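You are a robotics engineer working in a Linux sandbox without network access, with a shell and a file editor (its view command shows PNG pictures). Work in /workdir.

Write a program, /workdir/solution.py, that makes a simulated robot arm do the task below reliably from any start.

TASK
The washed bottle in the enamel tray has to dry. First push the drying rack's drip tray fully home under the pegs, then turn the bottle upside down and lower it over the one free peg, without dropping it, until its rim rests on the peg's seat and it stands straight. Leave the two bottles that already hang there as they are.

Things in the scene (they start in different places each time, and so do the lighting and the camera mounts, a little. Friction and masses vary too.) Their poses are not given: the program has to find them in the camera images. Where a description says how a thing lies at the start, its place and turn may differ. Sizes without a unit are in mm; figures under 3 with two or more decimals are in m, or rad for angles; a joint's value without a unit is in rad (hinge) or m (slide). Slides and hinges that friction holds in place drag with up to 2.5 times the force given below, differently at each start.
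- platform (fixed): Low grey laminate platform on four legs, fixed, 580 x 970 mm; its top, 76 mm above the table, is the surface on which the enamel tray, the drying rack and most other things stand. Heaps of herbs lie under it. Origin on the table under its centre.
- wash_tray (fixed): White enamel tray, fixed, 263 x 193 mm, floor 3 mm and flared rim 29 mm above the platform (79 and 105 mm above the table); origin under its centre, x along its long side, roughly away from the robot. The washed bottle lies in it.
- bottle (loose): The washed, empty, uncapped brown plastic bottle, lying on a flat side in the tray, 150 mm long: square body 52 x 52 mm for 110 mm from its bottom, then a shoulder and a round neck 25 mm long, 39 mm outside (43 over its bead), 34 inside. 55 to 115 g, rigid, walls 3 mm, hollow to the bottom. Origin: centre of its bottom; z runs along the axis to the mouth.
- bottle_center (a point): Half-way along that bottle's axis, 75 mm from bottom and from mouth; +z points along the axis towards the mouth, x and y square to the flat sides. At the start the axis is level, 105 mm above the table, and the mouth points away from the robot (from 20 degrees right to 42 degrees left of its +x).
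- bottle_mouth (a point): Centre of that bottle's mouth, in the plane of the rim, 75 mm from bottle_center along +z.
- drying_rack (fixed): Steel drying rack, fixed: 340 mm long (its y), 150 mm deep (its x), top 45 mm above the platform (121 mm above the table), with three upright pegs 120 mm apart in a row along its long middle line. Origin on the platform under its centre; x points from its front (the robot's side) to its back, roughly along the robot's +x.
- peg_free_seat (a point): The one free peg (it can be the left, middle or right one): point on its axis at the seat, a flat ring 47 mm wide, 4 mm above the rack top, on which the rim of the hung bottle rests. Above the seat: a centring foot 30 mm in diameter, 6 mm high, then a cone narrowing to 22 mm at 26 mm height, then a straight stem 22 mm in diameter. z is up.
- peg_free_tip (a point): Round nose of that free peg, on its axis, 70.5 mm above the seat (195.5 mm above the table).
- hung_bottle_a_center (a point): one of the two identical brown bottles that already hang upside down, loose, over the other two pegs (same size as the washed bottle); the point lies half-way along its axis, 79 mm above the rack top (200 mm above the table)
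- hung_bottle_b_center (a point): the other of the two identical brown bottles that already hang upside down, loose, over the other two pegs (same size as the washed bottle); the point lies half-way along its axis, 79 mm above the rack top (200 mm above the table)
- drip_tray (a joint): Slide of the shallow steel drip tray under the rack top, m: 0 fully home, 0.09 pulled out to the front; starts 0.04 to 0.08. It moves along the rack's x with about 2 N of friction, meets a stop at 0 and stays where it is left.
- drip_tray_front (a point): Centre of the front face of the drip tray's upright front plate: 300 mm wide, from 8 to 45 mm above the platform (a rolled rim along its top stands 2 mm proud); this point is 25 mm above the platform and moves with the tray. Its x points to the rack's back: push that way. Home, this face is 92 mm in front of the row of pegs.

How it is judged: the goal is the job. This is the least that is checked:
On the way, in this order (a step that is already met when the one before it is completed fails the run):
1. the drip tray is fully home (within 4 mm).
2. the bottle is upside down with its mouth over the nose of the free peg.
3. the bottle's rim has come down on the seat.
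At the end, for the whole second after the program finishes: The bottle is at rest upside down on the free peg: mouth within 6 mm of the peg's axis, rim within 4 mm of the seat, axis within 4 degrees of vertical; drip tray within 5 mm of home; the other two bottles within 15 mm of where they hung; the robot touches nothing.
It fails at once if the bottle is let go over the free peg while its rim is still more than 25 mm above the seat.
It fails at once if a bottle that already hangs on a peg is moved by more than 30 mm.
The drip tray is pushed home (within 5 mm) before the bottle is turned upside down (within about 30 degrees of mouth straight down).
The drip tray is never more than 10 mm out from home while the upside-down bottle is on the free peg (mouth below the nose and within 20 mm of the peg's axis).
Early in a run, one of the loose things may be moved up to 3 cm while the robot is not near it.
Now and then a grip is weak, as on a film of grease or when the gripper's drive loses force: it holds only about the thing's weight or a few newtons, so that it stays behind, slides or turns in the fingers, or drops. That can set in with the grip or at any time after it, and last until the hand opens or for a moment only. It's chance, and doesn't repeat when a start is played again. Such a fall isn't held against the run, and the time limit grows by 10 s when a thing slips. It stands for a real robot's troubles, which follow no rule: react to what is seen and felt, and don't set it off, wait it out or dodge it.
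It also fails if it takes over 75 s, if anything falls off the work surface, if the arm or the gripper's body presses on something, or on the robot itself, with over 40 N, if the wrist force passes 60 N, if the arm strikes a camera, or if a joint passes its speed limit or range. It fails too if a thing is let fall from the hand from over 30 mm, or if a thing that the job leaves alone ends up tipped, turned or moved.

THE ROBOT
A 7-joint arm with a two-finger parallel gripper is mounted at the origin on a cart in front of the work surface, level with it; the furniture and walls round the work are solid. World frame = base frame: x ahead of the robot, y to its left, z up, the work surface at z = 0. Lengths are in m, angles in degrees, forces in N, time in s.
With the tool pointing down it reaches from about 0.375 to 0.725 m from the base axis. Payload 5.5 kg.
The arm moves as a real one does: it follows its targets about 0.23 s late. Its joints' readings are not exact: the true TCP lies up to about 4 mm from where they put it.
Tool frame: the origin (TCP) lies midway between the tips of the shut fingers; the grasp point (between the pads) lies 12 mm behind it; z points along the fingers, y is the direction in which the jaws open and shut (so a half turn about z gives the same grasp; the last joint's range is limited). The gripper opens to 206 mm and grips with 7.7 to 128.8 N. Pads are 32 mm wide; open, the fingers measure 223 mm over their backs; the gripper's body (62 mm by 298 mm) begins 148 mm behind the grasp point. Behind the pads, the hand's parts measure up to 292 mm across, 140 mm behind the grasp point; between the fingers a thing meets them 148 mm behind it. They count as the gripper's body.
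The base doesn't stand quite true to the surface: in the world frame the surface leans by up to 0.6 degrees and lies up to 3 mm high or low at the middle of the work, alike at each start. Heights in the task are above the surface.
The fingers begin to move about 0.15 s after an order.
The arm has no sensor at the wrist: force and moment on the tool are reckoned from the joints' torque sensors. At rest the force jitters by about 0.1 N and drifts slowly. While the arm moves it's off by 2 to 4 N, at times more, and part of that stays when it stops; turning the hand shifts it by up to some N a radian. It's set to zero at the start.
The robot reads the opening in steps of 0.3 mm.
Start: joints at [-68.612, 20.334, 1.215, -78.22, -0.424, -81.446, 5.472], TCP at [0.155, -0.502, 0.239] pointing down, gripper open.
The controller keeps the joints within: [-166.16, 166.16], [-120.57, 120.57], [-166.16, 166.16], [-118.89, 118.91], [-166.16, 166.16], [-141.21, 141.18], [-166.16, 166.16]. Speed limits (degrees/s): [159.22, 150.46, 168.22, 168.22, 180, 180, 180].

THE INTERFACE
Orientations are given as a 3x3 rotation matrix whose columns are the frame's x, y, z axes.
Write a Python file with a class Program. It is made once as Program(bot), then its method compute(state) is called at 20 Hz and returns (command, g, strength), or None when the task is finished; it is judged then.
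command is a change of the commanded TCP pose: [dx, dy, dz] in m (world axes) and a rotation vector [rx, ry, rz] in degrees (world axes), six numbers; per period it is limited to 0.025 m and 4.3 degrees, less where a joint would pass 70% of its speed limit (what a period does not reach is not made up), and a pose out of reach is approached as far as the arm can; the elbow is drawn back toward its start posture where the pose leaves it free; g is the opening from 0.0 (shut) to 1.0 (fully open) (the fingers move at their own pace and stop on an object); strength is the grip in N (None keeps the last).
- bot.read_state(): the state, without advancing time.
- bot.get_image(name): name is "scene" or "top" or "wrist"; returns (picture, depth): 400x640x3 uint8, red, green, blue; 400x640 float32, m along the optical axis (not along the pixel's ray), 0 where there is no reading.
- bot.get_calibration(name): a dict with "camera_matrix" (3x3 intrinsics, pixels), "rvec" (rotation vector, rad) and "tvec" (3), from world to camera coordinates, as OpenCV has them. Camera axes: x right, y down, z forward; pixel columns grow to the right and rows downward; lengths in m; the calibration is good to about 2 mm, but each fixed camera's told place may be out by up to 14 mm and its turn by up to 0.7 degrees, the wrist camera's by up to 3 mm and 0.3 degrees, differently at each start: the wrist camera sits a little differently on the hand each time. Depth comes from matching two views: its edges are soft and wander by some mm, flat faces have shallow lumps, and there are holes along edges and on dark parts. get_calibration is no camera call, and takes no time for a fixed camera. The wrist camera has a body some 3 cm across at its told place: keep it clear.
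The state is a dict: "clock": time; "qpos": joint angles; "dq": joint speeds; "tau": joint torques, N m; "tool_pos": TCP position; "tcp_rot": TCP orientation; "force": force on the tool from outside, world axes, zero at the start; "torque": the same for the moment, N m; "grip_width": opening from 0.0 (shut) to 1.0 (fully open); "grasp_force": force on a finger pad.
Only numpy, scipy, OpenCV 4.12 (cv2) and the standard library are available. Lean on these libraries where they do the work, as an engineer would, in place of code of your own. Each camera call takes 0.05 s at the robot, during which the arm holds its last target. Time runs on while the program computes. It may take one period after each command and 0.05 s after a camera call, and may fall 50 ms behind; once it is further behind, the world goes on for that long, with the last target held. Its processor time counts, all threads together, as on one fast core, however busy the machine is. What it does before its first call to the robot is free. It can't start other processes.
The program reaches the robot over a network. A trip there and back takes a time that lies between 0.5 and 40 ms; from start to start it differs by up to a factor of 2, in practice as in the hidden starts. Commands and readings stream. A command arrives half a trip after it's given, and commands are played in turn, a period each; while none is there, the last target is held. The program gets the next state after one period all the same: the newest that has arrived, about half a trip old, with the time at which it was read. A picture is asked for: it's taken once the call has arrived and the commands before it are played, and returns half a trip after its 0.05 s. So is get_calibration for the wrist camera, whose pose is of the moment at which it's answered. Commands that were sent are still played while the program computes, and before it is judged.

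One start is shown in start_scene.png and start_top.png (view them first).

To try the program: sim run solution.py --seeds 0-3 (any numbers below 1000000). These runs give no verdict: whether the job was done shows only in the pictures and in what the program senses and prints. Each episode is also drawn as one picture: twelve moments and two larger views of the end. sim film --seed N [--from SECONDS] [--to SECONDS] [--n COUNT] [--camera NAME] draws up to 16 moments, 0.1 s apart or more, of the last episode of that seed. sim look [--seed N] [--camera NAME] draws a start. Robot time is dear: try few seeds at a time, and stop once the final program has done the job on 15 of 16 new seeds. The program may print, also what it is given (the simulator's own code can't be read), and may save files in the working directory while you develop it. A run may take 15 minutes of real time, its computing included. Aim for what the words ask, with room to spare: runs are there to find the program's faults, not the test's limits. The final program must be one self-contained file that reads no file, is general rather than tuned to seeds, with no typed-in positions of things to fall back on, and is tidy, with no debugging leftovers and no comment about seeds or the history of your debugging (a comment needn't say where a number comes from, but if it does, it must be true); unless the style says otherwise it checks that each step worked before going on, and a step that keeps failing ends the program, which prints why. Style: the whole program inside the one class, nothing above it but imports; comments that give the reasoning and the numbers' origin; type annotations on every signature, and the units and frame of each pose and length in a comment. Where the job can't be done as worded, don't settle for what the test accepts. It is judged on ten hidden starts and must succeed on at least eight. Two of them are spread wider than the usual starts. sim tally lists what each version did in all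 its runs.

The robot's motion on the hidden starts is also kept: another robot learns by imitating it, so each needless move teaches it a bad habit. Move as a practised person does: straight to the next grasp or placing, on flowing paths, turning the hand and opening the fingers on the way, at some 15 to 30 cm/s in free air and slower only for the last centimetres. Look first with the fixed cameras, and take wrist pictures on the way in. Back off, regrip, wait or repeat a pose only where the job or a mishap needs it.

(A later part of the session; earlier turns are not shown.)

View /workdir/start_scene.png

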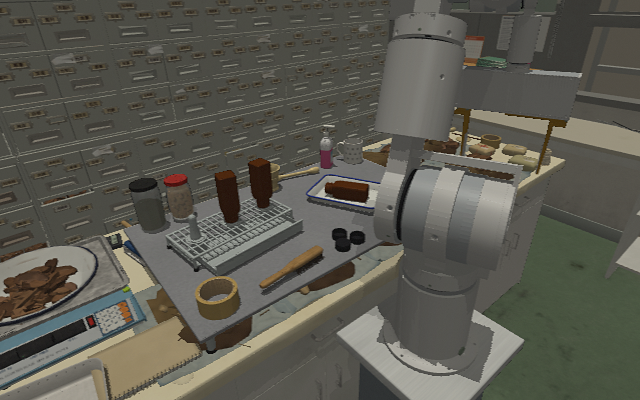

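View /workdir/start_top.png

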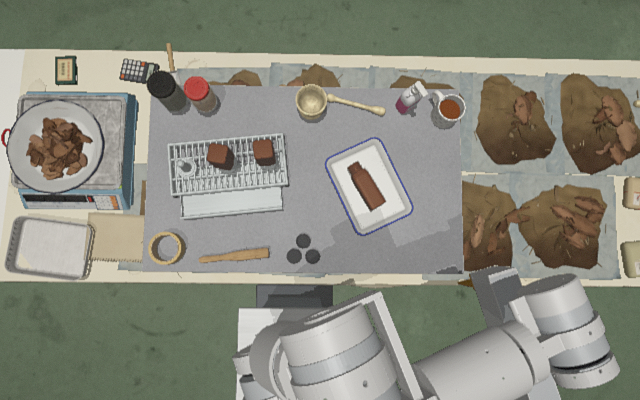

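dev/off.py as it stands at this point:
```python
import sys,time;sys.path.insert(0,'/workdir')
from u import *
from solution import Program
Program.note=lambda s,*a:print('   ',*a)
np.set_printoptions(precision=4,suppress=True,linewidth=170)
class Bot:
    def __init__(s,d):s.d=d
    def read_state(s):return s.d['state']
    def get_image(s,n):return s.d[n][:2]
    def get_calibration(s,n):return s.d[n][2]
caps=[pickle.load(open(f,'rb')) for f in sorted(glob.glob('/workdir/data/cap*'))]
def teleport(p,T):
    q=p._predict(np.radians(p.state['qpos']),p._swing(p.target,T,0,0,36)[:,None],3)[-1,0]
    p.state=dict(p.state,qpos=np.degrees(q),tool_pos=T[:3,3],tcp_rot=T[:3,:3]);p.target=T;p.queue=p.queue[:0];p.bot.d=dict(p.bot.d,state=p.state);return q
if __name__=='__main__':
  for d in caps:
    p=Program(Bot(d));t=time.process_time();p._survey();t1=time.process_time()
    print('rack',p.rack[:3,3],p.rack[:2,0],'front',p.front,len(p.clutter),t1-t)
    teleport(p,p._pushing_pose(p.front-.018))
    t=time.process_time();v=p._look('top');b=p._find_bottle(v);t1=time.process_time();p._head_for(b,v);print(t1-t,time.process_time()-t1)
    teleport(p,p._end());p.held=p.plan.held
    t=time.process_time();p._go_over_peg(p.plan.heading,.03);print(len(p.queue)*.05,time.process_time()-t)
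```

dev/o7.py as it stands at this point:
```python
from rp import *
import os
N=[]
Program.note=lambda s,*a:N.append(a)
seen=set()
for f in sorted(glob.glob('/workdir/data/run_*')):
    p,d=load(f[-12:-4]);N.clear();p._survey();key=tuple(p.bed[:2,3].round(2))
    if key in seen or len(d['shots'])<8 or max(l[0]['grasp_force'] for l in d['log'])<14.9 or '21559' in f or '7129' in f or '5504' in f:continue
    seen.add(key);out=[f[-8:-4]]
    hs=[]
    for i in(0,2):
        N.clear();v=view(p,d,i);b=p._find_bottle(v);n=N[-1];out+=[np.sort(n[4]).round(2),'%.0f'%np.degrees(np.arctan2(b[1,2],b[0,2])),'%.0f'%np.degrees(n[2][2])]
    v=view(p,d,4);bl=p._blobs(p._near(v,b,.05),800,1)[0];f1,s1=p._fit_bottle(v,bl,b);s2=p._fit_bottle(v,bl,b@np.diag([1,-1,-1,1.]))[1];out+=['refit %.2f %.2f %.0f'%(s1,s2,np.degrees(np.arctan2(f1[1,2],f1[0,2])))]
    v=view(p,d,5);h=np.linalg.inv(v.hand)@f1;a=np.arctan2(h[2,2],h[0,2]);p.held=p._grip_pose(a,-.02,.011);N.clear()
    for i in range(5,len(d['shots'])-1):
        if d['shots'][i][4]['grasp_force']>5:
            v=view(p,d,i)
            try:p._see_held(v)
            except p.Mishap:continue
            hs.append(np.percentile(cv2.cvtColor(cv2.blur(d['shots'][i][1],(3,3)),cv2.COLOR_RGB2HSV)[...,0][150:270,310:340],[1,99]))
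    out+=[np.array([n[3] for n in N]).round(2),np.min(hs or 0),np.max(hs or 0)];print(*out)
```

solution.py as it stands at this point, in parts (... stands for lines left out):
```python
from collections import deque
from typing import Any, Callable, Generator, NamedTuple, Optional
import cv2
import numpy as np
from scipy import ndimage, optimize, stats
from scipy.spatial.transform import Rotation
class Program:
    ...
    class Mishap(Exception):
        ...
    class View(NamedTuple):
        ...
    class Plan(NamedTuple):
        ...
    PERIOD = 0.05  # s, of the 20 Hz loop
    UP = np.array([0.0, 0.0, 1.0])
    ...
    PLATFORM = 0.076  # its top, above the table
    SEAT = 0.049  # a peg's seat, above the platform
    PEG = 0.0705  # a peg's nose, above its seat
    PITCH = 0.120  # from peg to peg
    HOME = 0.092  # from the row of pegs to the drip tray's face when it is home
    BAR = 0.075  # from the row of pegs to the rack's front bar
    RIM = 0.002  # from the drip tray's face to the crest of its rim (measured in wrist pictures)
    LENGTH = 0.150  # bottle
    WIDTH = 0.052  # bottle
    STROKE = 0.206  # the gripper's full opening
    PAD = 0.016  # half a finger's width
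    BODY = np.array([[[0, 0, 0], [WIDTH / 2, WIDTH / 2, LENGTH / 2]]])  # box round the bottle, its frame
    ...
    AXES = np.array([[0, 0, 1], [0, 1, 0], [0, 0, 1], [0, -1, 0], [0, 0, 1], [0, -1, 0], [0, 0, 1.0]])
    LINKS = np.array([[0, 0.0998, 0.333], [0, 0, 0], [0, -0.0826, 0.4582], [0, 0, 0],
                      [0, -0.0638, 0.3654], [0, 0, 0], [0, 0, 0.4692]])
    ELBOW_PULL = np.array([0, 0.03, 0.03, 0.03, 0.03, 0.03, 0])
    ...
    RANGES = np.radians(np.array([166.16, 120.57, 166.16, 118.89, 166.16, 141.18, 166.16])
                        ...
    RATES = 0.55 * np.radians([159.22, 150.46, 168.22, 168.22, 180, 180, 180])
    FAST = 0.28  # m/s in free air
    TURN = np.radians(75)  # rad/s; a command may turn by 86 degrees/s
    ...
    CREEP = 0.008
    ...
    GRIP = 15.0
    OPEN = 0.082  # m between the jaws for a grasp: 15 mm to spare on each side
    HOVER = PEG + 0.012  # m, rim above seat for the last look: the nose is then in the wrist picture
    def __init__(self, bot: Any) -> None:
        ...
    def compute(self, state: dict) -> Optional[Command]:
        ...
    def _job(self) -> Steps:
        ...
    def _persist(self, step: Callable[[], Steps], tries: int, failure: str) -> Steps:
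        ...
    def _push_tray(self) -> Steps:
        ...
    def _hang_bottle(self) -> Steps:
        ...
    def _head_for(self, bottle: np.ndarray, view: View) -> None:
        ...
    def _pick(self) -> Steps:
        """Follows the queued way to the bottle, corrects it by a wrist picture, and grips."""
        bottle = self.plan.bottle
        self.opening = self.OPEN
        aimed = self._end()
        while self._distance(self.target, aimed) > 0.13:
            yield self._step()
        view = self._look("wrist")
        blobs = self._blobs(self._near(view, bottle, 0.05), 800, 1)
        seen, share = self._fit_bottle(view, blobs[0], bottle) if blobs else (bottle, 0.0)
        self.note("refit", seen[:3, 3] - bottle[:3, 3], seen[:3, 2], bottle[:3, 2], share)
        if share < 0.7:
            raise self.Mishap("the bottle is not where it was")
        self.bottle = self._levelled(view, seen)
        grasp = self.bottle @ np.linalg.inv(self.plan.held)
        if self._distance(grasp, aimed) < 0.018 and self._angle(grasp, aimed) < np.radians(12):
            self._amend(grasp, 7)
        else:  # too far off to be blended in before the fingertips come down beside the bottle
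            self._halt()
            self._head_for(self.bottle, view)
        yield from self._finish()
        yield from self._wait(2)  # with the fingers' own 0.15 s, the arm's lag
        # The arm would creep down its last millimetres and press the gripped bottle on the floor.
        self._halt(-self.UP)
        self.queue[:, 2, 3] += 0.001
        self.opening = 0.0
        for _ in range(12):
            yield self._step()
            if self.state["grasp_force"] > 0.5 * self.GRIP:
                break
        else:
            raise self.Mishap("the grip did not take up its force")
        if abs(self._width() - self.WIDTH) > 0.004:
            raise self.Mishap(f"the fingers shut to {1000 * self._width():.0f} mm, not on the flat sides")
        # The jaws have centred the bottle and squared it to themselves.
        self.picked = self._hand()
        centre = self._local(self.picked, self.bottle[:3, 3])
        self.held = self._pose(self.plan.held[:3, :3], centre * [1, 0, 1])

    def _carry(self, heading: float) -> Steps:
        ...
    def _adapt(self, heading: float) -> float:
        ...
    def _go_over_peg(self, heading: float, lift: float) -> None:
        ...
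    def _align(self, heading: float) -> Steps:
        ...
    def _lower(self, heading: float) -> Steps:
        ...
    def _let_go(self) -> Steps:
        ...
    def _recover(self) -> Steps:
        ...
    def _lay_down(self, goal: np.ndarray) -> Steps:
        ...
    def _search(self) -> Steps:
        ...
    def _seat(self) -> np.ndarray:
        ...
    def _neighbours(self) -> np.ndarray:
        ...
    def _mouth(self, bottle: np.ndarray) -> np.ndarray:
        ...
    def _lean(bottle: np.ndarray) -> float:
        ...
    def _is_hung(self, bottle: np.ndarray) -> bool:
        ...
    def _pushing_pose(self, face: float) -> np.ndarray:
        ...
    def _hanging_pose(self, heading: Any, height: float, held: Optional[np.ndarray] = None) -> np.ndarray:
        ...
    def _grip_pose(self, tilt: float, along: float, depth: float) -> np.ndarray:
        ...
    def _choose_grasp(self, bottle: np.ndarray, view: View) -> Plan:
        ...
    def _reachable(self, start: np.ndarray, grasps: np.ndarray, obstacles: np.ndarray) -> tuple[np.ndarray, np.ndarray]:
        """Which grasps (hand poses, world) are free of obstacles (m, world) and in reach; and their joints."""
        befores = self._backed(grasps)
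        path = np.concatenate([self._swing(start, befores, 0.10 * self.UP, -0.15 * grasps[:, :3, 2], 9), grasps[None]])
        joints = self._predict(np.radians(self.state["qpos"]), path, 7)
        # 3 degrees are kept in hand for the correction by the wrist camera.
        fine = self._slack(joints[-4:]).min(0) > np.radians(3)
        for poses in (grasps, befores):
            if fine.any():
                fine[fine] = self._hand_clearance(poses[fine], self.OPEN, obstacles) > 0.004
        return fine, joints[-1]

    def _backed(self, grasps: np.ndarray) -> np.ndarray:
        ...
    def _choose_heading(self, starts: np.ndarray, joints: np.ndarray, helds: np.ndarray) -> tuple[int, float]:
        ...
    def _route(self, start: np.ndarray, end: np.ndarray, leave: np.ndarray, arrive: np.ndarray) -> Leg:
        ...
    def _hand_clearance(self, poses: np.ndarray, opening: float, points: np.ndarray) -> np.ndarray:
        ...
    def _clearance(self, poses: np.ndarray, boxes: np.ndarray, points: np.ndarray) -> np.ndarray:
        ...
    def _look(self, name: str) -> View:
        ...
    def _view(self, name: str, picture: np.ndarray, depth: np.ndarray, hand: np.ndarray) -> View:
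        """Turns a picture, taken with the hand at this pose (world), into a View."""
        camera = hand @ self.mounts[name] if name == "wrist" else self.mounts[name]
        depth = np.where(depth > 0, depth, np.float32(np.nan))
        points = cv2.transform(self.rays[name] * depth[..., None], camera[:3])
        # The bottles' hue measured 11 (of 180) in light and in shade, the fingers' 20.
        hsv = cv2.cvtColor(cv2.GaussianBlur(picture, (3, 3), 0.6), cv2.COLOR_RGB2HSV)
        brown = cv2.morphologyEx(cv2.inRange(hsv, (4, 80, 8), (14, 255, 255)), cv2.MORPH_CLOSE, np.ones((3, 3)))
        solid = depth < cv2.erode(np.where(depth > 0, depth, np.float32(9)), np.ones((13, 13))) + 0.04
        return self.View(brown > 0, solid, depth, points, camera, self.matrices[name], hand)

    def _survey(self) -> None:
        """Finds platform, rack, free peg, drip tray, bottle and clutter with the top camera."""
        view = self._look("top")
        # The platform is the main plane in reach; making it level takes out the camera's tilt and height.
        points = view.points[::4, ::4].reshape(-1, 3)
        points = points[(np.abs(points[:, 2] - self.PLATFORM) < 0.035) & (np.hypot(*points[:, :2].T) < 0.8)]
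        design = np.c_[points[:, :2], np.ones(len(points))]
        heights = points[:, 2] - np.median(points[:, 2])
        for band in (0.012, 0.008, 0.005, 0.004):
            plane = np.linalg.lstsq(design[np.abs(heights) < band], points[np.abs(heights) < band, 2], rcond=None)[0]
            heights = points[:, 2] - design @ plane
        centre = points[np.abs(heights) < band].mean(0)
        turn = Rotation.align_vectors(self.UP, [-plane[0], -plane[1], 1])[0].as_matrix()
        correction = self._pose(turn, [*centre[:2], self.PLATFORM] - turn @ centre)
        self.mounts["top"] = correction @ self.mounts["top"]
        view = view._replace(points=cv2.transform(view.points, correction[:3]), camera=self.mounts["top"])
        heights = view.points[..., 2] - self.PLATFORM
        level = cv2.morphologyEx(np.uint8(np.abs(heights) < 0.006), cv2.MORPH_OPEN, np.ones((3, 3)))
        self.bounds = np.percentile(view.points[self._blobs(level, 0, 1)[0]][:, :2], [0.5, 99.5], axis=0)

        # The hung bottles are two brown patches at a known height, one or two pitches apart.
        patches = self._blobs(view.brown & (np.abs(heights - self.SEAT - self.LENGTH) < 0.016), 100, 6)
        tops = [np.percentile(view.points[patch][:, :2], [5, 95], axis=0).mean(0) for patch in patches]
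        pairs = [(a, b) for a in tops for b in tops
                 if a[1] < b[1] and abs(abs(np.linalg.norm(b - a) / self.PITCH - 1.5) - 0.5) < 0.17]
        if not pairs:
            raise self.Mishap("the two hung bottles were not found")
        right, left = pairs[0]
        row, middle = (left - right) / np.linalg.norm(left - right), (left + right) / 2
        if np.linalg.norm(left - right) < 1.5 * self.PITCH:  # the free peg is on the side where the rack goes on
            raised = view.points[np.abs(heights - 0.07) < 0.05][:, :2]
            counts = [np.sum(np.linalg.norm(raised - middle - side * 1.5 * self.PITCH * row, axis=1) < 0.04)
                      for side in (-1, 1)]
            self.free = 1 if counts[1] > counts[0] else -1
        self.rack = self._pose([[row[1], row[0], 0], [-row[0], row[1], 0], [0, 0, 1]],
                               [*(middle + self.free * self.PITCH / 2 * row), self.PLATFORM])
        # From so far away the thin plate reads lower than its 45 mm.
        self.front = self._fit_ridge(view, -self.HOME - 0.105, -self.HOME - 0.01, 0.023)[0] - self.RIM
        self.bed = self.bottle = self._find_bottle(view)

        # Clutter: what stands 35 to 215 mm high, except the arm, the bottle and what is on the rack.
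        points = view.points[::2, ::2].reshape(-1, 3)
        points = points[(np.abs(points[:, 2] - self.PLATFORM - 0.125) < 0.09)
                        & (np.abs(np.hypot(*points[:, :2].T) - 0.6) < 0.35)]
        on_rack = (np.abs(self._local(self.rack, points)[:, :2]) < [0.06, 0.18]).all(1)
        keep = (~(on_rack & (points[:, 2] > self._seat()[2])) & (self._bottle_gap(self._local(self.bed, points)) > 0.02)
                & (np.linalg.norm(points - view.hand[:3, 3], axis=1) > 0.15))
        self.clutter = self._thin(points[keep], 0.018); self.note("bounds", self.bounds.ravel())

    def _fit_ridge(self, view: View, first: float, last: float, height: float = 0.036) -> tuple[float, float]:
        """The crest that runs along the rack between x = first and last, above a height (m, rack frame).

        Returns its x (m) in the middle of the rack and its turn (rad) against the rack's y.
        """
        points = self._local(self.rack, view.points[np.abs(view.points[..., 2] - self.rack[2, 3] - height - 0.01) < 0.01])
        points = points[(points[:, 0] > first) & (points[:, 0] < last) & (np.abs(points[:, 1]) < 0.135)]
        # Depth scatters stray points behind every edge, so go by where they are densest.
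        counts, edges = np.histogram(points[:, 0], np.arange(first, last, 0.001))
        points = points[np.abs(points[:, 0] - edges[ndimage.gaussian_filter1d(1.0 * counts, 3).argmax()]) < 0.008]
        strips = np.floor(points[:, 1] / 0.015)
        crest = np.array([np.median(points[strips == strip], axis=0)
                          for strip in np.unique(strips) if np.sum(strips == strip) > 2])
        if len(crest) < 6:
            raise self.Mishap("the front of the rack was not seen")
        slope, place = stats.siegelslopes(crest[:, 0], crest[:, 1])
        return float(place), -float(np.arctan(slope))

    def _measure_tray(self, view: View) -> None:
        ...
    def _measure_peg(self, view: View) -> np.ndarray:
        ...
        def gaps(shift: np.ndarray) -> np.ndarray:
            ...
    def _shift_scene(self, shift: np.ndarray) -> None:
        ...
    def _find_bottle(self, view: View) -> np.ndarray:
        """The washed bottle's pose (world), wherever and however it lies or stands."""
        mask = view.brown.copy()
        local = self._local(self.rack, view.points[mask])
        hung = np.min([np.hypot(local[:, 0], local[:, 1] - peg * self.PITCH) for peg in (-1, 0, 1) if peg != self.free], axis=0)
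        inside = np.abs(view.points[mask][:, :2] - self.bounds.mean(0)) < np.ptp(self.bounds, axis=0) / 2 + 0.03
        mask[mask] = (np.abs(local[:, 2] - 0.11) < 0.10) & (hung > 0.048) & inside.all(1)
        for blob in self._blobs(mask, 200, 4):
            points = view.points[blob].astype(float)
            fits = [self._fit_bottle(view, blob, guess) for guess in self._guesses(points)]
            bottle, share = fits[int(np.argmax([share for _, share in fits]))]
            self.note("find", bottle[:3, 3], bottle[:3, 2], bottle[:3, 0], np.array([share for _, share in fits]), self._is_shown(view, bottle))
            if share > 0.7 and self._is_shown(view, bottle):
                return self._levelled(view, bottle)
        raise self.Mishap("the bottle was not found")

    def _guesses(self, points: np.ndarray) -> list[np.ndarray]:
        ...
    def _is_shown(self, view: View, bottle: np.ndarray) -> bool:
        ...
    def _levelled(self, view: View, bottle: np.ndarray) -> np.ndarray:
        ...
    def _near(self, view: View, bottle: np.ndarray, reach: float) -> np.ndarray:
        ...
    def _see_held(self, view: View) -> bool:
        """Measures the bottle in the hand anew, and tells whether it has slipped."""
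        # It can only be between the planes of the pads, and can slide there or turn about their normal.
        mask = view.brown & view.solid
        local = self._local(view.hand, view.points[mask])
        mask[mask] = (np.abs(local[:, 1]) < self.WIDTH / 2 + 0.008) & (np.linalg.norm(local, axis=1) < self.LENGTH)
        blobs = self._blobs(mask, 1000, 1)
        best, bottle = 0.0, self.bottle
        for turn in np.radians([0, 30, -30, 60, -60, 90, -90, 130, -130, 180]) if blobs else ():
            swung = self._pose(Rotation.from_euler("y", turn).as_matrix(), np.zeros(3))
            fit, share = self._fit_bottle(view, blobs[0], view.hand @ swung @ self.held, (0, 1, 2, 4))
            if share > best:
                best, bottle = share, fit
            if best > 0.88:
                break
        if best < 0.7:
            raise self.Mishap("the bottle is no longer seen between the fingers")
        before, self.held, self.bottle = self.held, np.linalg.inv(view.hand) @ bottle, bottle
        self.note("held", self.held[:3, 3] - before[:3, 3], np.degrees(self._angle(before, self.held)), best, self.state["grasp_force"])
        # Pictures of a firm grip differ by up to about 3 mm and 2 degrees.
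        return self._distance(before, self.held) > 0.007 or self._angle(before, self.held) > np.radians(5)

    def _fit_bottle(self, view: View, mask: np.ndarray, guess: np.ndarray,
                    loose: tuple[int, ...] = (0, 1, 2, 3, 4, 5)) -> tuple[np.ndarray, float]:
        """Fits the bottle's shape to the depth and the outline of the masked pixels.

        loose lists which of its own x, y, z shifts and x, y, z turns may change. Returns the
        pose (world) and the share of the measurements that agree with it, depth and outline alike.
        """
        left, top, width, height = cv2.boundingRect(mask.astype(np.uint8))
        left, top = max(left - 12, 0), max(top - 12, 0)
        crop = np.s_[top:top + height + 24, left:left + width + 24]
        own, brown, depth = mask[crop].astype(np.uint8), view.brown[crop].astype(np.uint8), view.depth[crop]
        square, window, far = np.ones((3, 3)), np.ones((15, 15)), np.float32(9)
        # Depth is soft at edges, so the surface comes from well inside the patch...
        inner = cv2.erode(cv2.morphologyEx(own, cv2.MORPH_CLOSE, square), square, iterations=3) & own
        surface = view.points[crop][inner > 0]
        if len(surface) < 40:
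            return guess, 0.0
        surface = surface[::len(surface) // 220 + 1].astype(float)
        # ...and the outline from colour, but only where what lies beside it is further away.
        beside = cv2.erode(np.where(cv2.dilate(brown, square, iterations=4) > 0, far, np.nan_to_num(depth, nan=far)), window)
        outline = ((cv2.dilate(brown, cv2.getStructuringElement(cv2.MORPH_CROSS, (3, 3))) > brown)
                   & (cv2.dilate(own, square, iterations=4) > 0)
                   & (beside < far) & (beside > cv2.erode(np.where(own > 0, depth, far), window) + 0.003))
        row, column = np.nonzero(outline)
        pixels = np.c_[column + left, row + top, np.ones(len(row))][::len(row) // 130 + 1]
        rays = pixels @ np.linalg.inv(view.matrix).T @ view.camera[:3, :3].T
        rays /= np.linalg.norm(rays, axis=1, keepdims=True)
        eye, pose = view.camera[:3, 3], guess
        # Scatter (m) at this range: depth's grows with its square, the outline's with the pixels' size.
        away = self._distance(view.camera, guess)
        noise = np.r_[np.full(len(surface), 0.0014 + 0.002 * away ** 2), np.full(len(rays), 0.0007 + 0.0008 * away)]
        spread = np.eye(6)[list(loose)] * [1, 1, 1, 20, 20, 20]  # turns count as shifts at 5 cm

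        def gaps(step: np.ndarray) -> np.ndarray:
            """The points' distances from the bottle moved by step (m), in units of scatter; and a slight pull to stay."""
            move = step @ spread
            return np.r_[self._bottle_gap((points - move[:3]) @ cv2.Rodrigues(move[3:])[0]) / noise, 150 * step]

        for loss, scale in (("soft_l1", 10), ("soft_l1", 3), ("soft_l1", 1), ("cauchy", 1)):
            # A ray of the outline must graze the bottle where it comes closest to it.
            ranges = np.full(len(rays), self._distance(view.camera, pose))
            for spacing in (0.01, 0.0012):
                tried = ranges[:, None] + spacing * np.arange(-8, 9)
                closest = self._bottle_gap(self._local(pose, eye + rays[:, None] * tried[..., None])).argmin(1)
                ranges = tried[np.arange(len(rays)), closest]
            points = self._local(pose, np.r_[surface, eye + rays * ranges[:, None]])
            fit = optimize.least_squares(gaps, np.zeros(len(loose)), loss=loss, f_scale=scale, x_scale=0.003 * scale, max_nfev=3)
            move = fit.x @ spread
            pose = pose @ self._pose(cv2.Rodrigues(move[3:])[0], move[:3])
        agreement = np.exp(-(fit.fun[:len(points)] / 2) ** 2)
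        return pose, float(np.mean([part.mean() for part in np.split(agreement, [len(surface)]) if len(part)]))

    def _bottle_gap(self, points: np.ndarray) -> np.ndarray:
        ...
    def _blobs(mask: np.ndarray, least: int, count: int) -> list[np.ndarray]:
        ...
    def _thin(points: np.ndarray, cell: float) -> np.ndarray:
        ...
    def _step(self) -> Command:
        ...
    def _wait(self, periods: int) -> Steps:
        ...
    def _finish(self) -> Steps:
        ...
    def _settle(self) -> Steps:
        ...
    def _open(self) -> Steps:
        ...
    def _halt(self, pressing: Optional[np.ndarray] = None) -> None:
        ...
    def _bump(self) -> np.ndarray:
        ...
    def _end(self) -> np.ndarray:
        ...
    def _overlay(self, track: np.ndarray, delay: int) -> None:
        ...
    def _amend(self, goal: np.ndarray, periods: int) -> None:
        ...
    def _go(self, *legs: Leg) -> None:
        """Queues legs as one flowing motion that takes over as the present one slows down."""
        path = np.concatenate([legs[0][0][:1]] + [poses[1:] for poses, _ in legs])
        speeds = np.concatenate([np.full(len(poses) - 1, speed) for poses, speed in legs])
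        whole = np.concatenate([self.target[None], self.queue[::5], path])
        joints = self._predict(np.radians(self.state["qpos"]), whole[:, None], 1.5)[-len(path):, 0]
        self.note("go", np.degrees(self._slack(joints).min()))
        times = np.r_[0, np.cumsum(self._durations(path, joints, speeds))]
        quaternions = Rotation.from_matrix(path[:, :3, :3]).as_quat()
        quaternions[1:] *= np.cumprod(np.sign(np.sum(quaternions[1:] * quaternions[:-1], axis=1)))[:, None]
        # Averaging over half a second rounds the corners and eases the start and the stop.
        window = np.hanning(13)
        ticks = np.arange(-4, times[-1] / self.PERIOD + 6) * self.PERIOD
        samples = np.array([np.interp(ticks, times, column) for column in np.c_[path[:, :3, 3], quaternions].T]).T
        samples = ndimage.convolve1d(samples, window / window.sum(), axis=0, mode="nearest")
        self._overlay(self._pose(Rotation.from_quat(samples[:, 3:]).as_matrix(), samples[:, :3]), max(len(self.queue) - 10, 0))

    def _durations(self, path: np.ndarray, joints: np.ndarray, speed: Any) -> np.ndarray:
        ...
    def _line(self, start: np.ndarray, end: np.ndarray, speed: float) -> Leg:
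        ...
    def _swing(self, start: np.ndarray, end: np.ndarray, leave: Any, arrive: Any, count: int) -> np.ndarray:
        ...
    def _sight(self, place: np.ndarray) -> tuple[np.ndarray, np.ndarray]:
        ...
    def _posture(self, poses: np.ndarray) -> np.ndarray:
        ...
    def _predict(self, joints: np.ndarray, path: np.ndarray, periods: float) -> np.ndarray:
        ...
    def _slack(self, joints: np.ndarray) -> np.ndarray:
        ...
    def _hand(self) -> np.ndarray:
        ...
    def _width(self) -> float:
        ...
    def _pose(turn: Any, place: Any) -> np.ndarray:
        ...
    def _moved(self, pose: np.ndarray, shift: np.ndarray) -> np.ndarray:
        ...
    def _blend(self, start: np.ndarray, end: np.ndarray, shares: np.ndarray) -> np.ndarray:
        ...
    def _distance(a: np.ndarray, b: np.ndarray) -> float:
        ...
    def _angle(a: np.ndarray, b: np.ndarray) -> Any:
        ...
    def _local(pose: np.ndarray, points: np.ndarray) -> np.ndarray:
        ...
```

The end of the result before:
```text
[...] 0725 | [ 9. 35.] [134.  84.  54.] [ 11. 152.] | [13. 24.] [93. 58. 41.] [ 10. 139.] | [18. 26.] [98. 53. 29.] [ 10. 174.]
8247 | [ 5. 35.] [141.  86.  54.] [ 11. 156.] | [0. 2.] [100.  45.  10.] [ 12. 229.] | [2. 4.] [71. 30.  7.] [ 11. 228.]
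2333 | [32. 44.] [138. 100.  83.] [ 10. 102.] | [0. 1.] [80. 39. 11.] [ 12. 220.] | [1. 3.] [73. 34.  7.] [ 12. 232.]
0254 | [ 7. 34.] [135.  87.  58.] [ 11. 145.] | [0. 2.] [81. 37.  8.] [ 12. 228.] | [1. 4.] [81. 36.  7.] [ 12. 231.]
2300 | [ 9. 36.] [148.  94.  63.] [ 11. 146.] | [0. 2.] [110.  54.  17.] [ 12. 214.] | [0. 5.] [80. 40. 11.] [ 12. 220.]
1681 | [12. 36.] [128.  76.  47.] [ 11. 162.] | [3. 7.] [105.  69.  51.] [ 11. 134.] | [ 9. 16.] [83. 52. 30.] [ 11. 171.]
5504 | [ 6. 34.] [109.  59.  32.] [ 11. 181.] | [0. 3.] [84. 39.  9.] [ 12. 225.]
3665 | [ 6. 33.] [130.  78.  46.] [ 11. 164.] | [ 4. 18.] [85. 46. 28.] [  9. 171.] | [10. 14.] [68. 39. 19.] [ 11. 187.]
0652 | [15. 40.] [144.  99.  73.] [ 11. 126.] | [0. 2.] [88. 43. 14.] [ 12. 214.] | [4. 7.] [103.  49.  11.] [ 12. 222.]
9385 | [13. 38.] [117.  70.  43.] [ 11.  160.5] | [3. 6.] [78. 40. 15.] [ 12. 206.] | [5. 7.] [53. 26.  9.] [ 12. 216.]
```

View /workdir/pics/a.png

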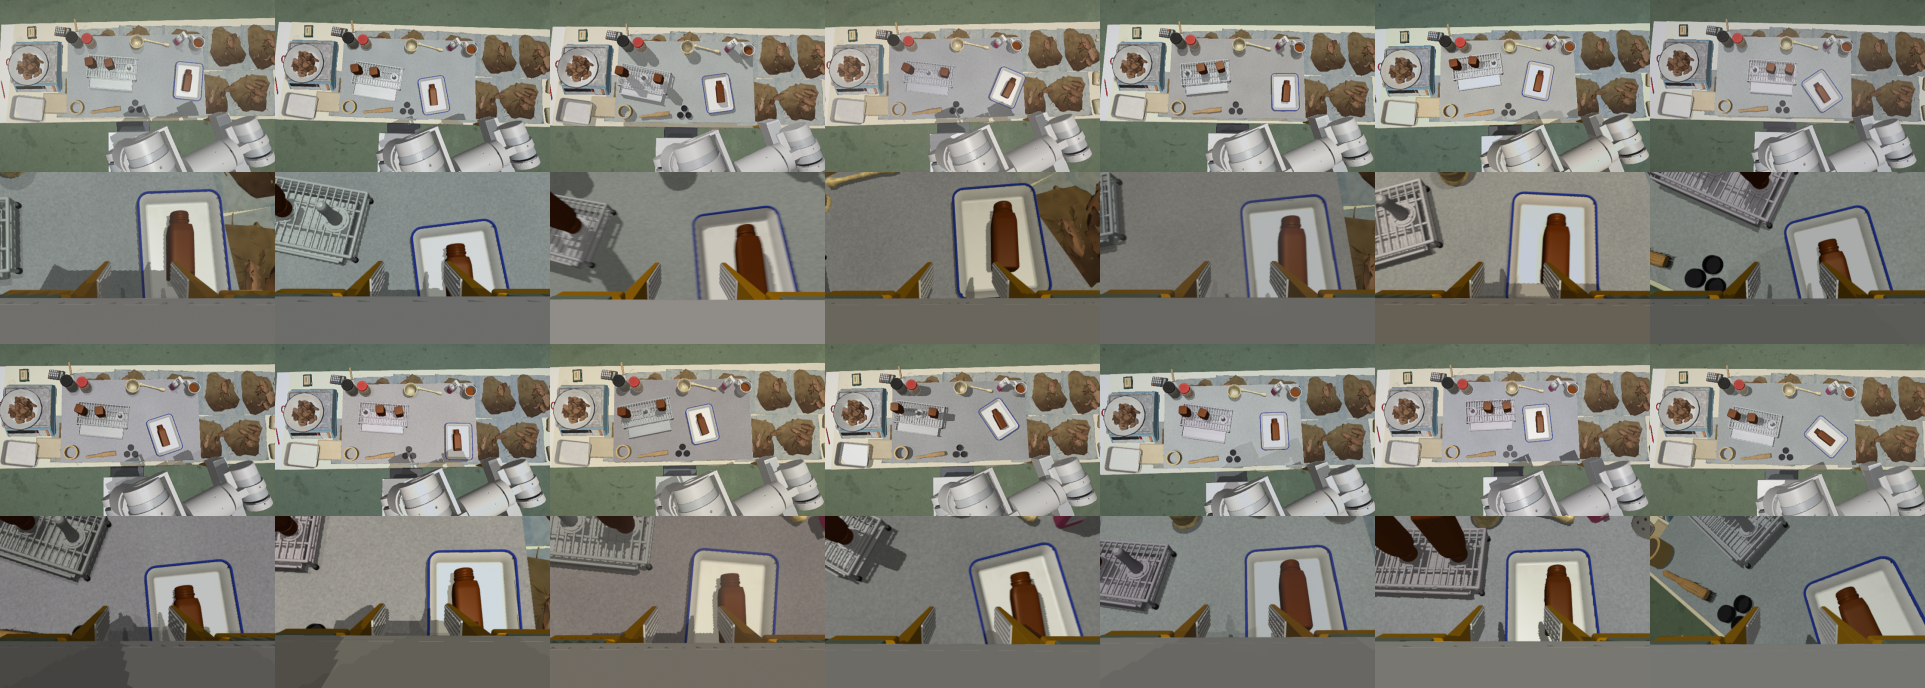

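```bash
cd /workdir; python3 - <<'E'
s=open('/workdir/solution.py').read()
def rep(a,b):
    global s
    assert s.count(a)==1,(s.count(a),a)
    s=s.replace(a,b)
rep("(4, 80, 8), (14, 255, 255)","(4, 58, 8), (15, 255, 255)")
rep("# The bottles' hue measured 11 (of 180) in light and in shade, the fingers' 20.","# The bottles' hue measured 9 to 14 (of 180) in light and in shade, the fingers' 20. Glare\n        # took their saturation down to 100 (of 255); the grey platform stays well below 58.")
rep('''        agreement = np.exp(-(fit.fun[:len(points)] / 2) ** 2)
        return pose, float(np.mean([part.mean() for part in np.split(agreement, [len(surface)]) if len(part)]))''','''        # Glare or blur moves the whole outline in or out by a pixel, which is no disagreement.
        parts = [part for part in np.split(fit.fun[:len(points)], [len(surface)]) if len(part)]
        errors = [part - np.clip(np.median(part), -1.5, 1.5) for part in parts]
        return pose, float(np.mean([np.exp(-(error / 2) ** 2).mean() for error in errors]))''')
rep('''        # The hung bottles are two brown patches at a known height, one or two pitches apart.
        patches = self._blobs(view.brown & (np.abs(heights - self.SEAT - self.LENGTH) < 0.016), 100, 6)
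''','''        # The hung bottles are the brownest two patches of their height that are one or two pitches apart.
        patches = self._blobs((np.abs(heights - self.SEAT - self.LENGTH) < 0.014) & self._on_platform(view.points), 100, 6)
        patches = [patches[i] for i in np.argsort([-view.brown[patch].mean() for patch in patches])]
''')
rep('''        pairs = [(a, b) for a in tops for b in tops
                 if a[1] < b[1] and abs(abs(np.linalg.norm(b - a) / self.PITCH - 1.5) - 0.5) < 0.17]''','''        pairs = [(a, b) if a[1] < b[1] else (b, a) for i, a in enumerate(tops) for b in tops[:i]
                 if min(abs(np.linalg.norm(b - a) - pitches * self.PITCH) for pitches in (1, 2)) < 0.02]''')
rep('''        inside = np.abs(view.points[mask][:, :2] - self.bounds.mean(0)) < np.ptp(self.bounds, axis=0) / 2 + 0.03
        mask[mask] = (np.abs(local[:, 2] - 0.11) < 0.10) & (hung > 0.048) & inside.all(1)''','''        mask[mask] = (np.abs(local[:, 2] - 0.11) < 0.10) & (hung > 0.048) & self._on_platform(view.points[mask])''')
rep('''    def _fit_ridge(''','''    def _on_platform(self, points: np.ndarray) -> np.ndarray:
        """Which points (m, world) are over the platform or within 3 cm of its edge."""
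        return (np.abs(points[..., :2] - self.bounds.mean(0)) < np.ptp(self.bounds, axis=0) / 2 + 0.03).all(-1)

    def _fit_ridge(''')
open('/workdir/solution.py','w').write(s)
E
cd dev; sed -i "s/out=\[f\[-8:-4\]\]/out=[f[-8:-4],p.free,p.rack[:2,3].round(3),round(p.front,3)]/" o7.py; export OMP_NUM_THREADS=1 OPENBLAS_NUM_THREADS=1; python3 o7.py
```

```text
9385 -1 [0.567 0.166] -0.145 [0.78 0.93] 51 -2 [0.78 0.93] 51 -2 refit 0.94 0.73 52 [0.91 0.93 0.91] 11.0 12.0
0652 1 [0.619 0.081] -0.129 [0.78 0.93] 3 0 [0.78 0.94] 3 1 refit 0.93 0.67 3 [0.93 0.91 0.94 0.92] 11.0 14.0
3665 -1 [0.596 0.137] -0.152 [0.77 0.93] 0 -2 [0.76 0.92] 0 -2 refit 0.91 0.67 1 [0.93 0.92 0.92] 9.0 12.0
1681 0 [0.59  0.217] -0.145 [0.79 0.93] 18 1 [0.78 0.93] 18 1 refit 0.93 0.64 17 [0.92 0.91 0.92 0.92] 10.0 12.0
2300 1 [0.609 0.132] -0.127 [0.76 0.92] 1 0 [0.77 0.93] 1 -1 refit 0.94 0.74 2 [0.9  0.93 0.92 0.9 ] 10.0 13.0
0254 -1 [0.587 0.145] -0.149 [0.79 0.93] 18 1 [0.77 0.93] 18 -1 refit 0.93 0.72 18 [0.9  0.9  0.89 0.91] 11.0 13.0
2333 1 [0.576 0.029] -0.148 [0.84 0.9 ] 34 -1 [0.84 0.89] 33 -2 refit 0.93 0.67 34 [0.89 0.92 0.88 0.91] 11.0 13.0
8247 -1 [0.644 0.163] -0.149 [0.79 0.92] -15 -1 [0.78 0.93] -15 1 refit 0.93 0.70 -15 [0.91 0.91 0.89] 11.0 12.0
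0725 1 [0.596 0.181] -0.14 [0.77 0.94] -5 1 [0.77 0.93] -5 2 refit 0.81 0.57 -5 [0.91 0.91 0.88 0.9 ] 9.0 12.0
9786 0 [0.577 0.149] -0.137 [0.8  0.93] -30 -3 [0.79 0.93] -30 -2 refit 0.94 0.69 -29 [0.92 0.91 0.91 0.91] 11.0 13.0
4393 0 [0.544 0.235] -0.132 [0.78 0.93] 5 -2 [0.79 0.93] 6 -0 refit 0.81 0.66 5 [0.93 0.92 0.89 0.91] 11.0 12.0
6837 -1 [0.564 0.176] -0.159 [0.77 0.94] 7 -1 [0.78 0.94] 7 -1 refit 0.93 0.69 6 [0.91 0.93 0.93 0.92] 11.0 13.0
7508 -1 [0.621 0.121] -0.152 [0.78 0.91] -11 -3 [0.77 0.91] -11 -4 refit 0.94 0.70 -11 [0.9  0.91 0.9  0.92] 10.0 12.0
```

```bash
cd /workdir; python3 - <<'E'
s=open('/workdir/solution.py').read()
def rep(a,b):
    global s
    assert s.count(a)==1,(s.count(a),a)
    s=s.replace(a,b)
rep('''        seen, share = self._fit_bottle(view, blobs[0], bottle) if blobs else (bottle, 0.0)
''','''        # From so close the two ends cannot be mistaken: a poor fit is tried again end for end.
        guesses = [bottle, bottle @ np.diag([1, -1, -1, 1])] if blobs else []
        seen, share = self._best_fit(view, blobs, guesses, 0.82)
''')
a=s.index("        best, bottle = 0.0, self.bottle");b=s.index("        if best < 0.7:")
s=s[:a]+'''        swings = Rotation.from_euler("y", [0, 30, -30, 60, -60, 90, -90, 130, -130, 180], degrees=True).as_matrix()
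        guesses = view.hand @ self._pose(swings, np.zeros((len(swings), 3))) @ self.held
        bottle, best = self._best_fit(view, blobs, guesses, 0.82, (0, 1, 2, 4))
'''+s[b:]
rep('''    def _fit_bottle(''','''    def _best_fit(self, view: View, masks: list[np.ndarray], guesses: Any, enough: float,
                  loose: tuple[int, ...] = (0, 1, 2, 3, 4, 5)) -> tuple[np.ndarray, float]:
        """Runs _fit_bottle on the first mask from guess after guess (poses, world) until a share is enough."""
        best = self.bottle, 0.0
        for guess in guesses if masks else ():
            fit = self._fit_bottle(view, masks[0], guess, loose)
            best = fit if fit[1] > best[1] else best
            if best[1] > enough:
                break
        return best

    def _fit_bottle(''')
rep("guesses = [bottle, bottle @ np.diag([1, -1, -1, 1])] if blobs else []\n        seen, share = self._best_fit(view, blobs, guesses, 0.82)","seen, share = self._best_fit(view, blobs, [bottle, bottle @ np.diag([1, -1, -1, 1])], 0.82)")
a=s.index("            points = view.points[blob].astype(float)");b=s.index("            if share > 0.7 and self._is_shown")
s=s[:a]+'''            bottle, share = self._best_fit(view, [blob], self._guesses(view.points[blob].astype(float)), 1.0)
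            self.note("find", bottle[:3, 3], bottle[:3, 2], bottle[:3, 0], share, self._is_shown(view, bottle))
'''+s[b:]
open('/workdir/solution.py','w').write(s)
E
cd dev; cat > mc2.py <<'E'
from off import *
from scipy.spatial.transform import Rotation as Rot
import collections
N={}
Program.note=lambda s,*a:N.__setitem__(a[0],a[1])
rng=np.random.default_rng(0);U=rng.uniform
p=Program(Bot(caps[int(sys.argv[1])]));p._survey();v=p._look('top');v=v._replace(solid=v.solid&False);st0=p.state;T0=p.target
C=collections.Counter()
for k in range(120):
    p.state,p.target,p.held=st0,T0,None;p.queue=p.queue[:0]
    by=U(-np.pi,np.pi);kind=['lie','lie','lie','lie','up','down'][k%6];Rz=Rot.from_euler('z',by).as_matrix()
    pos=[U(.38,.68),U(-.42,-.1)]
    b=p._pose(Rz@np.array([[0,0,1],[0,-1,0],[1,0,0.]]),[*pos,.102]) if kind=='lie' else p._pose(Rz*([1,1,1] if kind=='up' else [1,-1,-1]),[*pos,.151])
    teleport(p,p._pose(np.diag([1.,-1,-1]),[.5,-.2,.3]));t=time.process_time()
    tag=f'{kind} {b[:2,3].round(2)} {np.degrees(by):.0f}'
    try:p._head_for(b,v)
    except p.Mishap as m:print(tag,m);C[kind,'none']+=1;continue
    t=time.process_time()-t;s1=N['go'];teleport(p,p._end());p.held=p.plan.held;p.state['grip_width']=.052/.206;p.bottle=b
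    if p.plan.heading is None:next(p._lay_down(p.bed@np.linalg.inv(p.held)));C[kind,'relay']+=1
    else:p._go_over_peg(p.plan.heading,.03);C[kind,'direct']+=1
    fl=p._clearance(p.queue@p.held,p.BODY,p._neighbours()).min()
    if min(s1,N['go'])<-1 or fl<-.002 or t>.8:print(tag,p.plan.heading is None,round(s1,1),round(N['go'],1),round(fl,3),round(t,2))
print(C)
E
export OMP_NUM_THREADS=1 OPENBLAS_NUM_THREADS=1; python3 mc2.py 1
```

```text
lie [ 0.62 -0.42] 157 True 4.9 -8.5 0.0 0.05
up [ 0.39 -0.19] 129 True -48.7 -48.9 0.0 0.13
up [ 0.5  -0.38] 68 there is no free grasp of the bottle within reach
up [ 0.63 -0.17] -150 there is no free grasp of the bottle within reach
down [ 0.64 -0.4 ] -94 False -2712.7 -3421.9 0.0 0.06
up [ 0.66 -0.3 ] -108 there is no free grasp of the bottle within reach
up [ 0.6  -0.19] -31 there is no free grasp of the bottle within reach
down [ 0.41 -0.19] 156 False -69.3 -50.5 0.0 0.06
up [ 0.66 -0.33] 109 True -9.9 -9.3 0.0 0.12
down [ 0.51 -0.12] 14 False -53.7 -22.8 0.0 0.04
up [ 0.51 -0.11] -56 there is no free grasp of the bottle within reach
down [ 0.46 -0.34] 22 False -30.7 -10.6 0.0 0.07
up [ 0.49 -0.24] 165 there is no free grasp of the bottle within reach
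down [ 0.63 -0.37] 34 False -601.0 -8048.0 0.0 0.07
up [ 0.42 -0.14] 160 there is no free grasp of the bottle within reach
up [ 0.62 -0.21] 137 there is no free grasp of the bottle within reach
down [ 0.66 -0.18] 165 False -44.2 -19.0 0.0 0.06
up [ 0.41 -0.11] 8 True -328.9 -38.7 0.0 0.14
up [ 0.5 -0.4] -116 there is no free grasp of the bottle within reach
up [ 0.48 -0.19] 63 there is no free grasp of the bottle within reach
down [ 0.53 -0.17] -14 False -776.1 -211.6 0.0 0.06
up [ 0.65 -0.4 ] 56 there is no free grasp of the bottle within reach
down [ 0.49 -0.32] 121 False -18.3 -16.2 0.0 0.07
up [ 0.51 -0.25] -50 there is no free grasp of the bottle within reach
up [ 0.52 -0.14] 149 there is no free grasp of the bottle within reach
up [ 0.55 -0.41] 143 there is no free grasp of the bottle within reach
up [ 0.64 -0.24] -111 there is no free grasp of the bottle within reach
down [ 0.65 -0.39] -6 False -2101.4 -5950.0 0.0 0.07
up [ 0.55 -0.35] 104 there is no free grasp of the bottle within reach
up [ 0.47 -0.19] -131 there is no free grasp of the bottle within reach
down [ 0.48 -0.34] 144 False -55.6 -43.9 0.0 0.07
Counter({('lie', 'direct'): 65, ('down', 'direct'): 20, ('up', 'none'): 17, ('lie', 'relay'): 15, ('up', 'relay'): 3})
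```

```bash
cd /workdir; python3 - <<'E'
s=open('/workdir/solution.py').read()
def rep(a,b):
    global s
    assert s.count(a)==1,(s.count(a),a)
    s=s.replace(a,b)
rep('''        fine = self._slack(joints[-4:]).min(0) > np.radians(3)
''','''        slack = self._slack(joints)
        fine = (slack[1:].min(0) > 0) & (slack[-2:].min(0) > np.radians(3))
''')
rep('''        self.note("go", np.degrees(self._slack(joints).min()))
''','''        self.note("go", np.degrees(self._slack(joints).min()))
        if self._slack(joints).min() < min(self._slack(joints[0]), 0) - np.radians(4):
            raise self.Mishap("the way leads out of the arm's range")
''')
open('/workdir/solution.py','w').write(s)
E
cd dev; python3 - <<'E'
s=open('mc2.py').read()
s=s.replace("    if p.plan.heading is None:next(p._lay_down(p.bed@np.linalg.inv(p.held)));C[kind,'relay']+=1\n    else:p._go_over_peg(p.plan.heading,.03);C[kind,'direct']+=1","    try:\n     if p.plan.heading is None:next(p._lay_down(p.bed@np.linalg.inv(p.held)));C[kind,'relay']+=1\n     else:p._go_over_peg(p.plan.heading,.03);C[kind,'direct']+=1\n    except p.Mishap as m:print(tag,'second',p.plan.heading,m,N['go']);continue")
open('mc2.py','w').write(s)
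E
export OMP_NUM_THREADS=1 OPENBLAS_NUM_THREADS=1; python3 mc2.py 1 | grep -v '^up'; python3 mc2.py 0 | grep -v '^up'
```

```text
lie [ 0.62 -0.42] 157 second None the way leads out of the arm's range -8.51095686679526
down [ 0.64 -0.4 ] -94 the way leads out of the arm's range
down [ 0.41 -0.19] 156 the way leads out of the arm's range
down [ 0.51 -0.12] 14 the way leads out of the arm's range
down [ 0.46 -0.34] 22 the way leads out of the arm's range
down [ 0.63 -0.37] 34 the way leads out of the arm's range
down [ 0.66 -0.18] 165 the way leads out of the arm's range
down [ 0.53 -0.17] -14 the way leads out of the arm's range
down [ 0.49 -0.32] 121 the way leads out of the arm's range
down [ 0.65 -0.39] -6 the way leads out of the arm's range
down [ 0.48 -0.34] 144 the way leads out of the arm's range
Counter({('lie', 'direct'): 65, ('up', 'none'): 20, ('lie', 'relay'): 14, ('down', 'direct'): 10, ('down', 'none'): 10})
lie [ 0.62 -0.42] 157 second None the way leads out of the arm's range -8.25533911930073
down [ 0.64 -0.4 ] -94 the way leads out of the arm's range
down [ 0.41 -0.19] 156 the way leads out of the arm's range
lie [ 0.67 -0.42] 154 there is no free grasp of the bottle within reach
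down [ 0.51 -0.12] 14 the way leads out of the arm's range
lie [ 0.63 -0.4 ] -156 second None the way leads out of the arm's range -5.051927329179032
down [ 0.46 -0.34] 22 the way leads out of the arm's range
down [ 0.63 -0.37] 34 the way leads out of the arm's range
down [ 0.66 -0.18] 165 the way leads out of the arm's range
down [ 0.53 -0.17] -14 the way leads out of the arm's range
down [ 0.49 -0.32] 121 the way leads out of the arm's range
lie [ 0.62 -0.35] -64 second 0.8072796644044262 the way leads out of the arm's range -17.551342225782403
down [ 0.65 -0.39] -6 the way leads out of the arm's range
down [ 0.48 -0.34] 144 the way leads out of the arm's range
Counter({('lie', 'direct'): 62, ('lie', 'relay'): 14, ('up', 'none'): 13, ('down', 'direct'): 10, ('down', 'none'): 10, ('up', 'relay'): 7, ('lie', 'none'): 1})
```

```bash
cd /workdir/dev; python3 - <<'E'
s=open('mc2.py').read()
s=s.replace("rng=np","op=Program._predict\ndef pr(s,j,path,per):\n    r=op(s,j,path,per)\n    if path.shape[1]==1 and per==1.5:N['J']=r[:,0];N['P']=path[:,0]\n    return r\nProgram._predict=pr\ndef show():print(np.c_[np.degrees(N['J']),N['P'][:,:3,3]*1000,p._posture(N['P'])*[57.3,1000,57.3]][::4].round().astype(int),N['rise'])\nrng=np")
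s=s.replace("print(tag,'second',p.plan.heading,m,N['go']);continue","print(tag,'second',p.plan.heading,m,N['go']);show();continue").replace("print(tag,m);C[","print(tag,m);(show() if 'way' in str(m) and k<30 else 0);C[")
open('mc3.py','w').write(s)
E
python3 mc3.py 0 | grep -v '^up'
```

```text
lie [ 0.62 -0.42] 157 second None the way leads out of the arm's range -8.25533911930073
[[ -35   55   14  -39  -11  -87   -3  629 -421   89    0  790  -10]
 [ -34   56   20  -20  -17 -105   -3  629 -421  194    0  826  -10]
 [ -34   52   19  -24  -16 -104    3  625 -412  224    0  818   -5]
 [ -33   44   13  -36  -10  -97   18  612 -387  245    0  795   10]
 [ -29   37    7  -48   -4  -91   38  594 -351  257    0  762   32]
 [ -24   32    0  -58    0  -85   61  573 -309  259    0  723   57]
 [ -18   27   -6  -67    2  -80   86  551 -265  251    0  683   83]
 [ -11   24  -10  -75    4  -76  110  530 -223  233    0  645  108]
 [  -6   23  -13  -81    5  -72  129  513 -190  205    0  614  128]
 [  -4   25  -13  -85    6  -69  141  502 -168  167    0  595  141]
 [  -5   28  -12  -87    6  -65  144  500 -163  122    0  585  144]
 [  -6   30  -11  -89    6  -61  144  500 -163   95    0  574  144]] 0.0
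[[ -25   19   13  -70   -4  -91  -13  500 -200  300    0  693  -22]
 [ -23   18   11  -71   -5  -91  -10  496 -198  311   -1  689  -20]
 [ -15   13    8  -79  -10  -86    3  481 -189  313   -7  657  -11]
 [  -3    7    6  -92  -19  -79   27  458 -176  305  -16  600    2]
 [  10    2    7 -109  -32  -74   59  430 -161  288  -27  526   19]
 [  21    0   10 -125  -43  -72   94  402 -147  265  -38  445   36]
 [  33    2   14 -140  -50  -72  125  377 -137  239  -50  363   53]
 [  43    6   15 -152  -55  -70  152  367 -135  212  -59  291   67]
 [  49   12   14 -161  -62  -66  172  365 -140  188  -66  237   77]
 [  50   15   12 -165  -68  -63  181  361 -150  170  -68  211   81]] 0.0
down [ 0.64 -0.4 ] -94 the way leads out of the arm's range
[[  -25    19    13   -70    -4   -91   -13   500  -200   300     0   693   -22]
 [  -26    19    12   -67    -3   -93   -13   503  -207   321     1   703   -20]
 [  -30    23    12   -58    -1   -99    -8   514  -235   338     4   734   -13]
 [  -36    32    14   -42     2  -108     1   531  -278   341     9   778    -3]
 [  -41    48    24   -13    -2  -125    16   553  -329   334    15   830    11]
 [  -56    49    70   -21   -26  -128    43   576  -379   318    22   884    25]
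 [  -74    46   107     0  -112  -130    -1   599  -423   294    28   935    38]
 [ -342    13   685  -199   347  -219   106   619  -453   265    34   976    50]
 [ -418   621   674 -1092   529  -396  -148   633  -462   232    37  1002    57]
 [-1454   311   522 -2428   712 -1426  -862   640  -442   196    39  1009    60]] 0.0
[[  -25    19    13   -70    -4   -91   -13   500  -200   300     0   693   -22]
 [  -25    20    13   -68    -4   -93   -16   504  -201   310     0   702   -25]
 [  -28    25    17   -59    -5  -100   -28   521  -205   312     2   736   -37]
 [  -30    35    24   -43    -9  -112   -45   546  -211   303     3   788   -55]
 [  -25    58    54     1   -41  -143   -70   575  -218   286     6   850   -78]
 [  -29    64    93    -5   -73  -155   -87   605  -224   263     8   916  -102]
 [    6    92    19    47  -140  -177  -195   631  -229   237    11   979  -125]
 [   -2   -32  -294   -16   274   -48  -469   648  -230   211    13  1031  -145]
 [-1807   279  2246   268  3347  -826  -926   653  -226   188    14  1067  -158]
 [-2246   626  1529  1335  5263  -904   474   641  -216   170    15  1079  -163]] 0.0
down [ 0.41 -0.19] 156 the way leads out of the arm's range
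[[ -25   19   13  -70   -4  -91  -13  500 -200  300    0  693  -22]
 [ -25   17   12  -72   -4  -90  -17  496 -199  310    0  683  -25]
 [ -24   10   10  -81   -3  -82  -30  483 -195  314    0  643  -38]
 [ -22    1    7  -93   -2  -72  -51  461 -188  309    0  580  -59]
 [ -17   -8    3 -107   -3  -60  -74  436 -181  297    0  503  -84]
 [ -10  -18    0 -122   -8  -49  -94  411 -174  280    0  421 -111]
 [  -5  -27    0 -136  -17  -38 -108  389 -168  260    0  342 -137]
 [  -5  -33    2 -149  -28  -28 -117  379 -167  238    0  275 -159]
 [ -12  -34    5 -158  -39  -15 -122  378 -169  216    0  229 -174]
 [ -21  -31    9 -162  -43   -6 -126  377 -170  196    0  211 -180]] 0.0
lie [ 0.67 -0.42] 154 there is no free grasp of the bottle within reach
down [ 0.51 -0.12] 14 the way leads out of the arm's range
lie [ 0.63 -0.4 ] -156 second None the way leads out of the arm's range -5.051927329179032
[[ -30   55    7  -39   -5  -86  130  637 -397   89    0  783  124]
 [ -31   55   13  -22  -11 -103  130  637 -397  194    0  820  124]
 [ -31   51   13  -26  -11 -102  125  632 -388  224    0  812  119]
 [ -31   43   13  -39   -9  -96  110  619 -366  245    0  789  103]
 [ -31   35   13  -52   -8  -89   89  600 -333  257    0  757   81]
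 [ -31   28   15  -64   -8  -84   64  577 -295  259    0  720   55]
 [ -31   22   17  -75   -7  -79   37  554 -255  251    0  680   27]
 [ -30   17   18  -83   -6  -74   12  532 -218  233    0  644    2]
 [ -29   16   19  -90   -6  -71   -8  514 -187  205    0  614  -19]
 [ -27   17   18  -94   -6  -67  -21  502 -168  167    0  595  -33]
 [ -25   21   17  -95   -7  -64  -24  500 -163  122    0  585  -36]
 [ -23   23   14  -97   -6  -60  -25  500 -163   95    0  574  -36]] 0.0
down [ 0.46 -0.34] 22 the way leads out of the arm's range
down [ 0.63 -0.37] 34 the way leads out of the arm's range
down [ 0.66 -0.18] 165 the way leads out of the arm's range
down [ 0.53 -0.17] -14 the way leads out of the arm's range
down [ 0.49 -0.32] 121 the way leads out of the arm's range
lie [ 0.62 -0.35] -64 second 0.8072796644044262 the way leads out of the arm's range -17.551342225782403
[[  22   46  -38 -106  -31  -17   90  609 -328   99  -34  496   55]
 [  22   42  -37 -104  -30  -21   87  609 -328  129  -33  505   53]
 [  29   34  -41 -102  -28  -29   89  608 -308  225  -30  510   57]
 [  39   24  -46 -101  -26  -35   97  607 -255  305  -25  512   65]
 [  53   13  -51 -101  -26  -40  111  604 -179  368  -16  510   78]
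 [  73   -3  -55 -103  -36  -45  135  601  -89  413   -6  504   92]
 [  70  -14  -44 -105  -35  -43  148  598    4  438    4  496  108]
 [  75  -16  -48 -105  -20  -36  150  595   91  442   14  485  122]
 [  93  -14  -64 -104   -6  -30  152  593  163  423   21  474  133]
 [ 114  -15  -80 -106   -5  -25  162  591  208  379   26  463  141]
 [ 127  -17  -90 -110  -11  -21  171  591  219  322   28  451  142]] 0.16
down [ 0.65 -0.39] -6 the way leads out of the arm's range
down [ 0.48 -0.34] 144 the way leads out of the arm's range
Counter({('lie', 'direct'): 62, ('lie', 'relay'): 14, ('up', 'none'): 13, ('down', 'direct'): 10, ('down', 'none'): 10, ('up', 'relay'): 7, ('lie', 'none'): 1})
```

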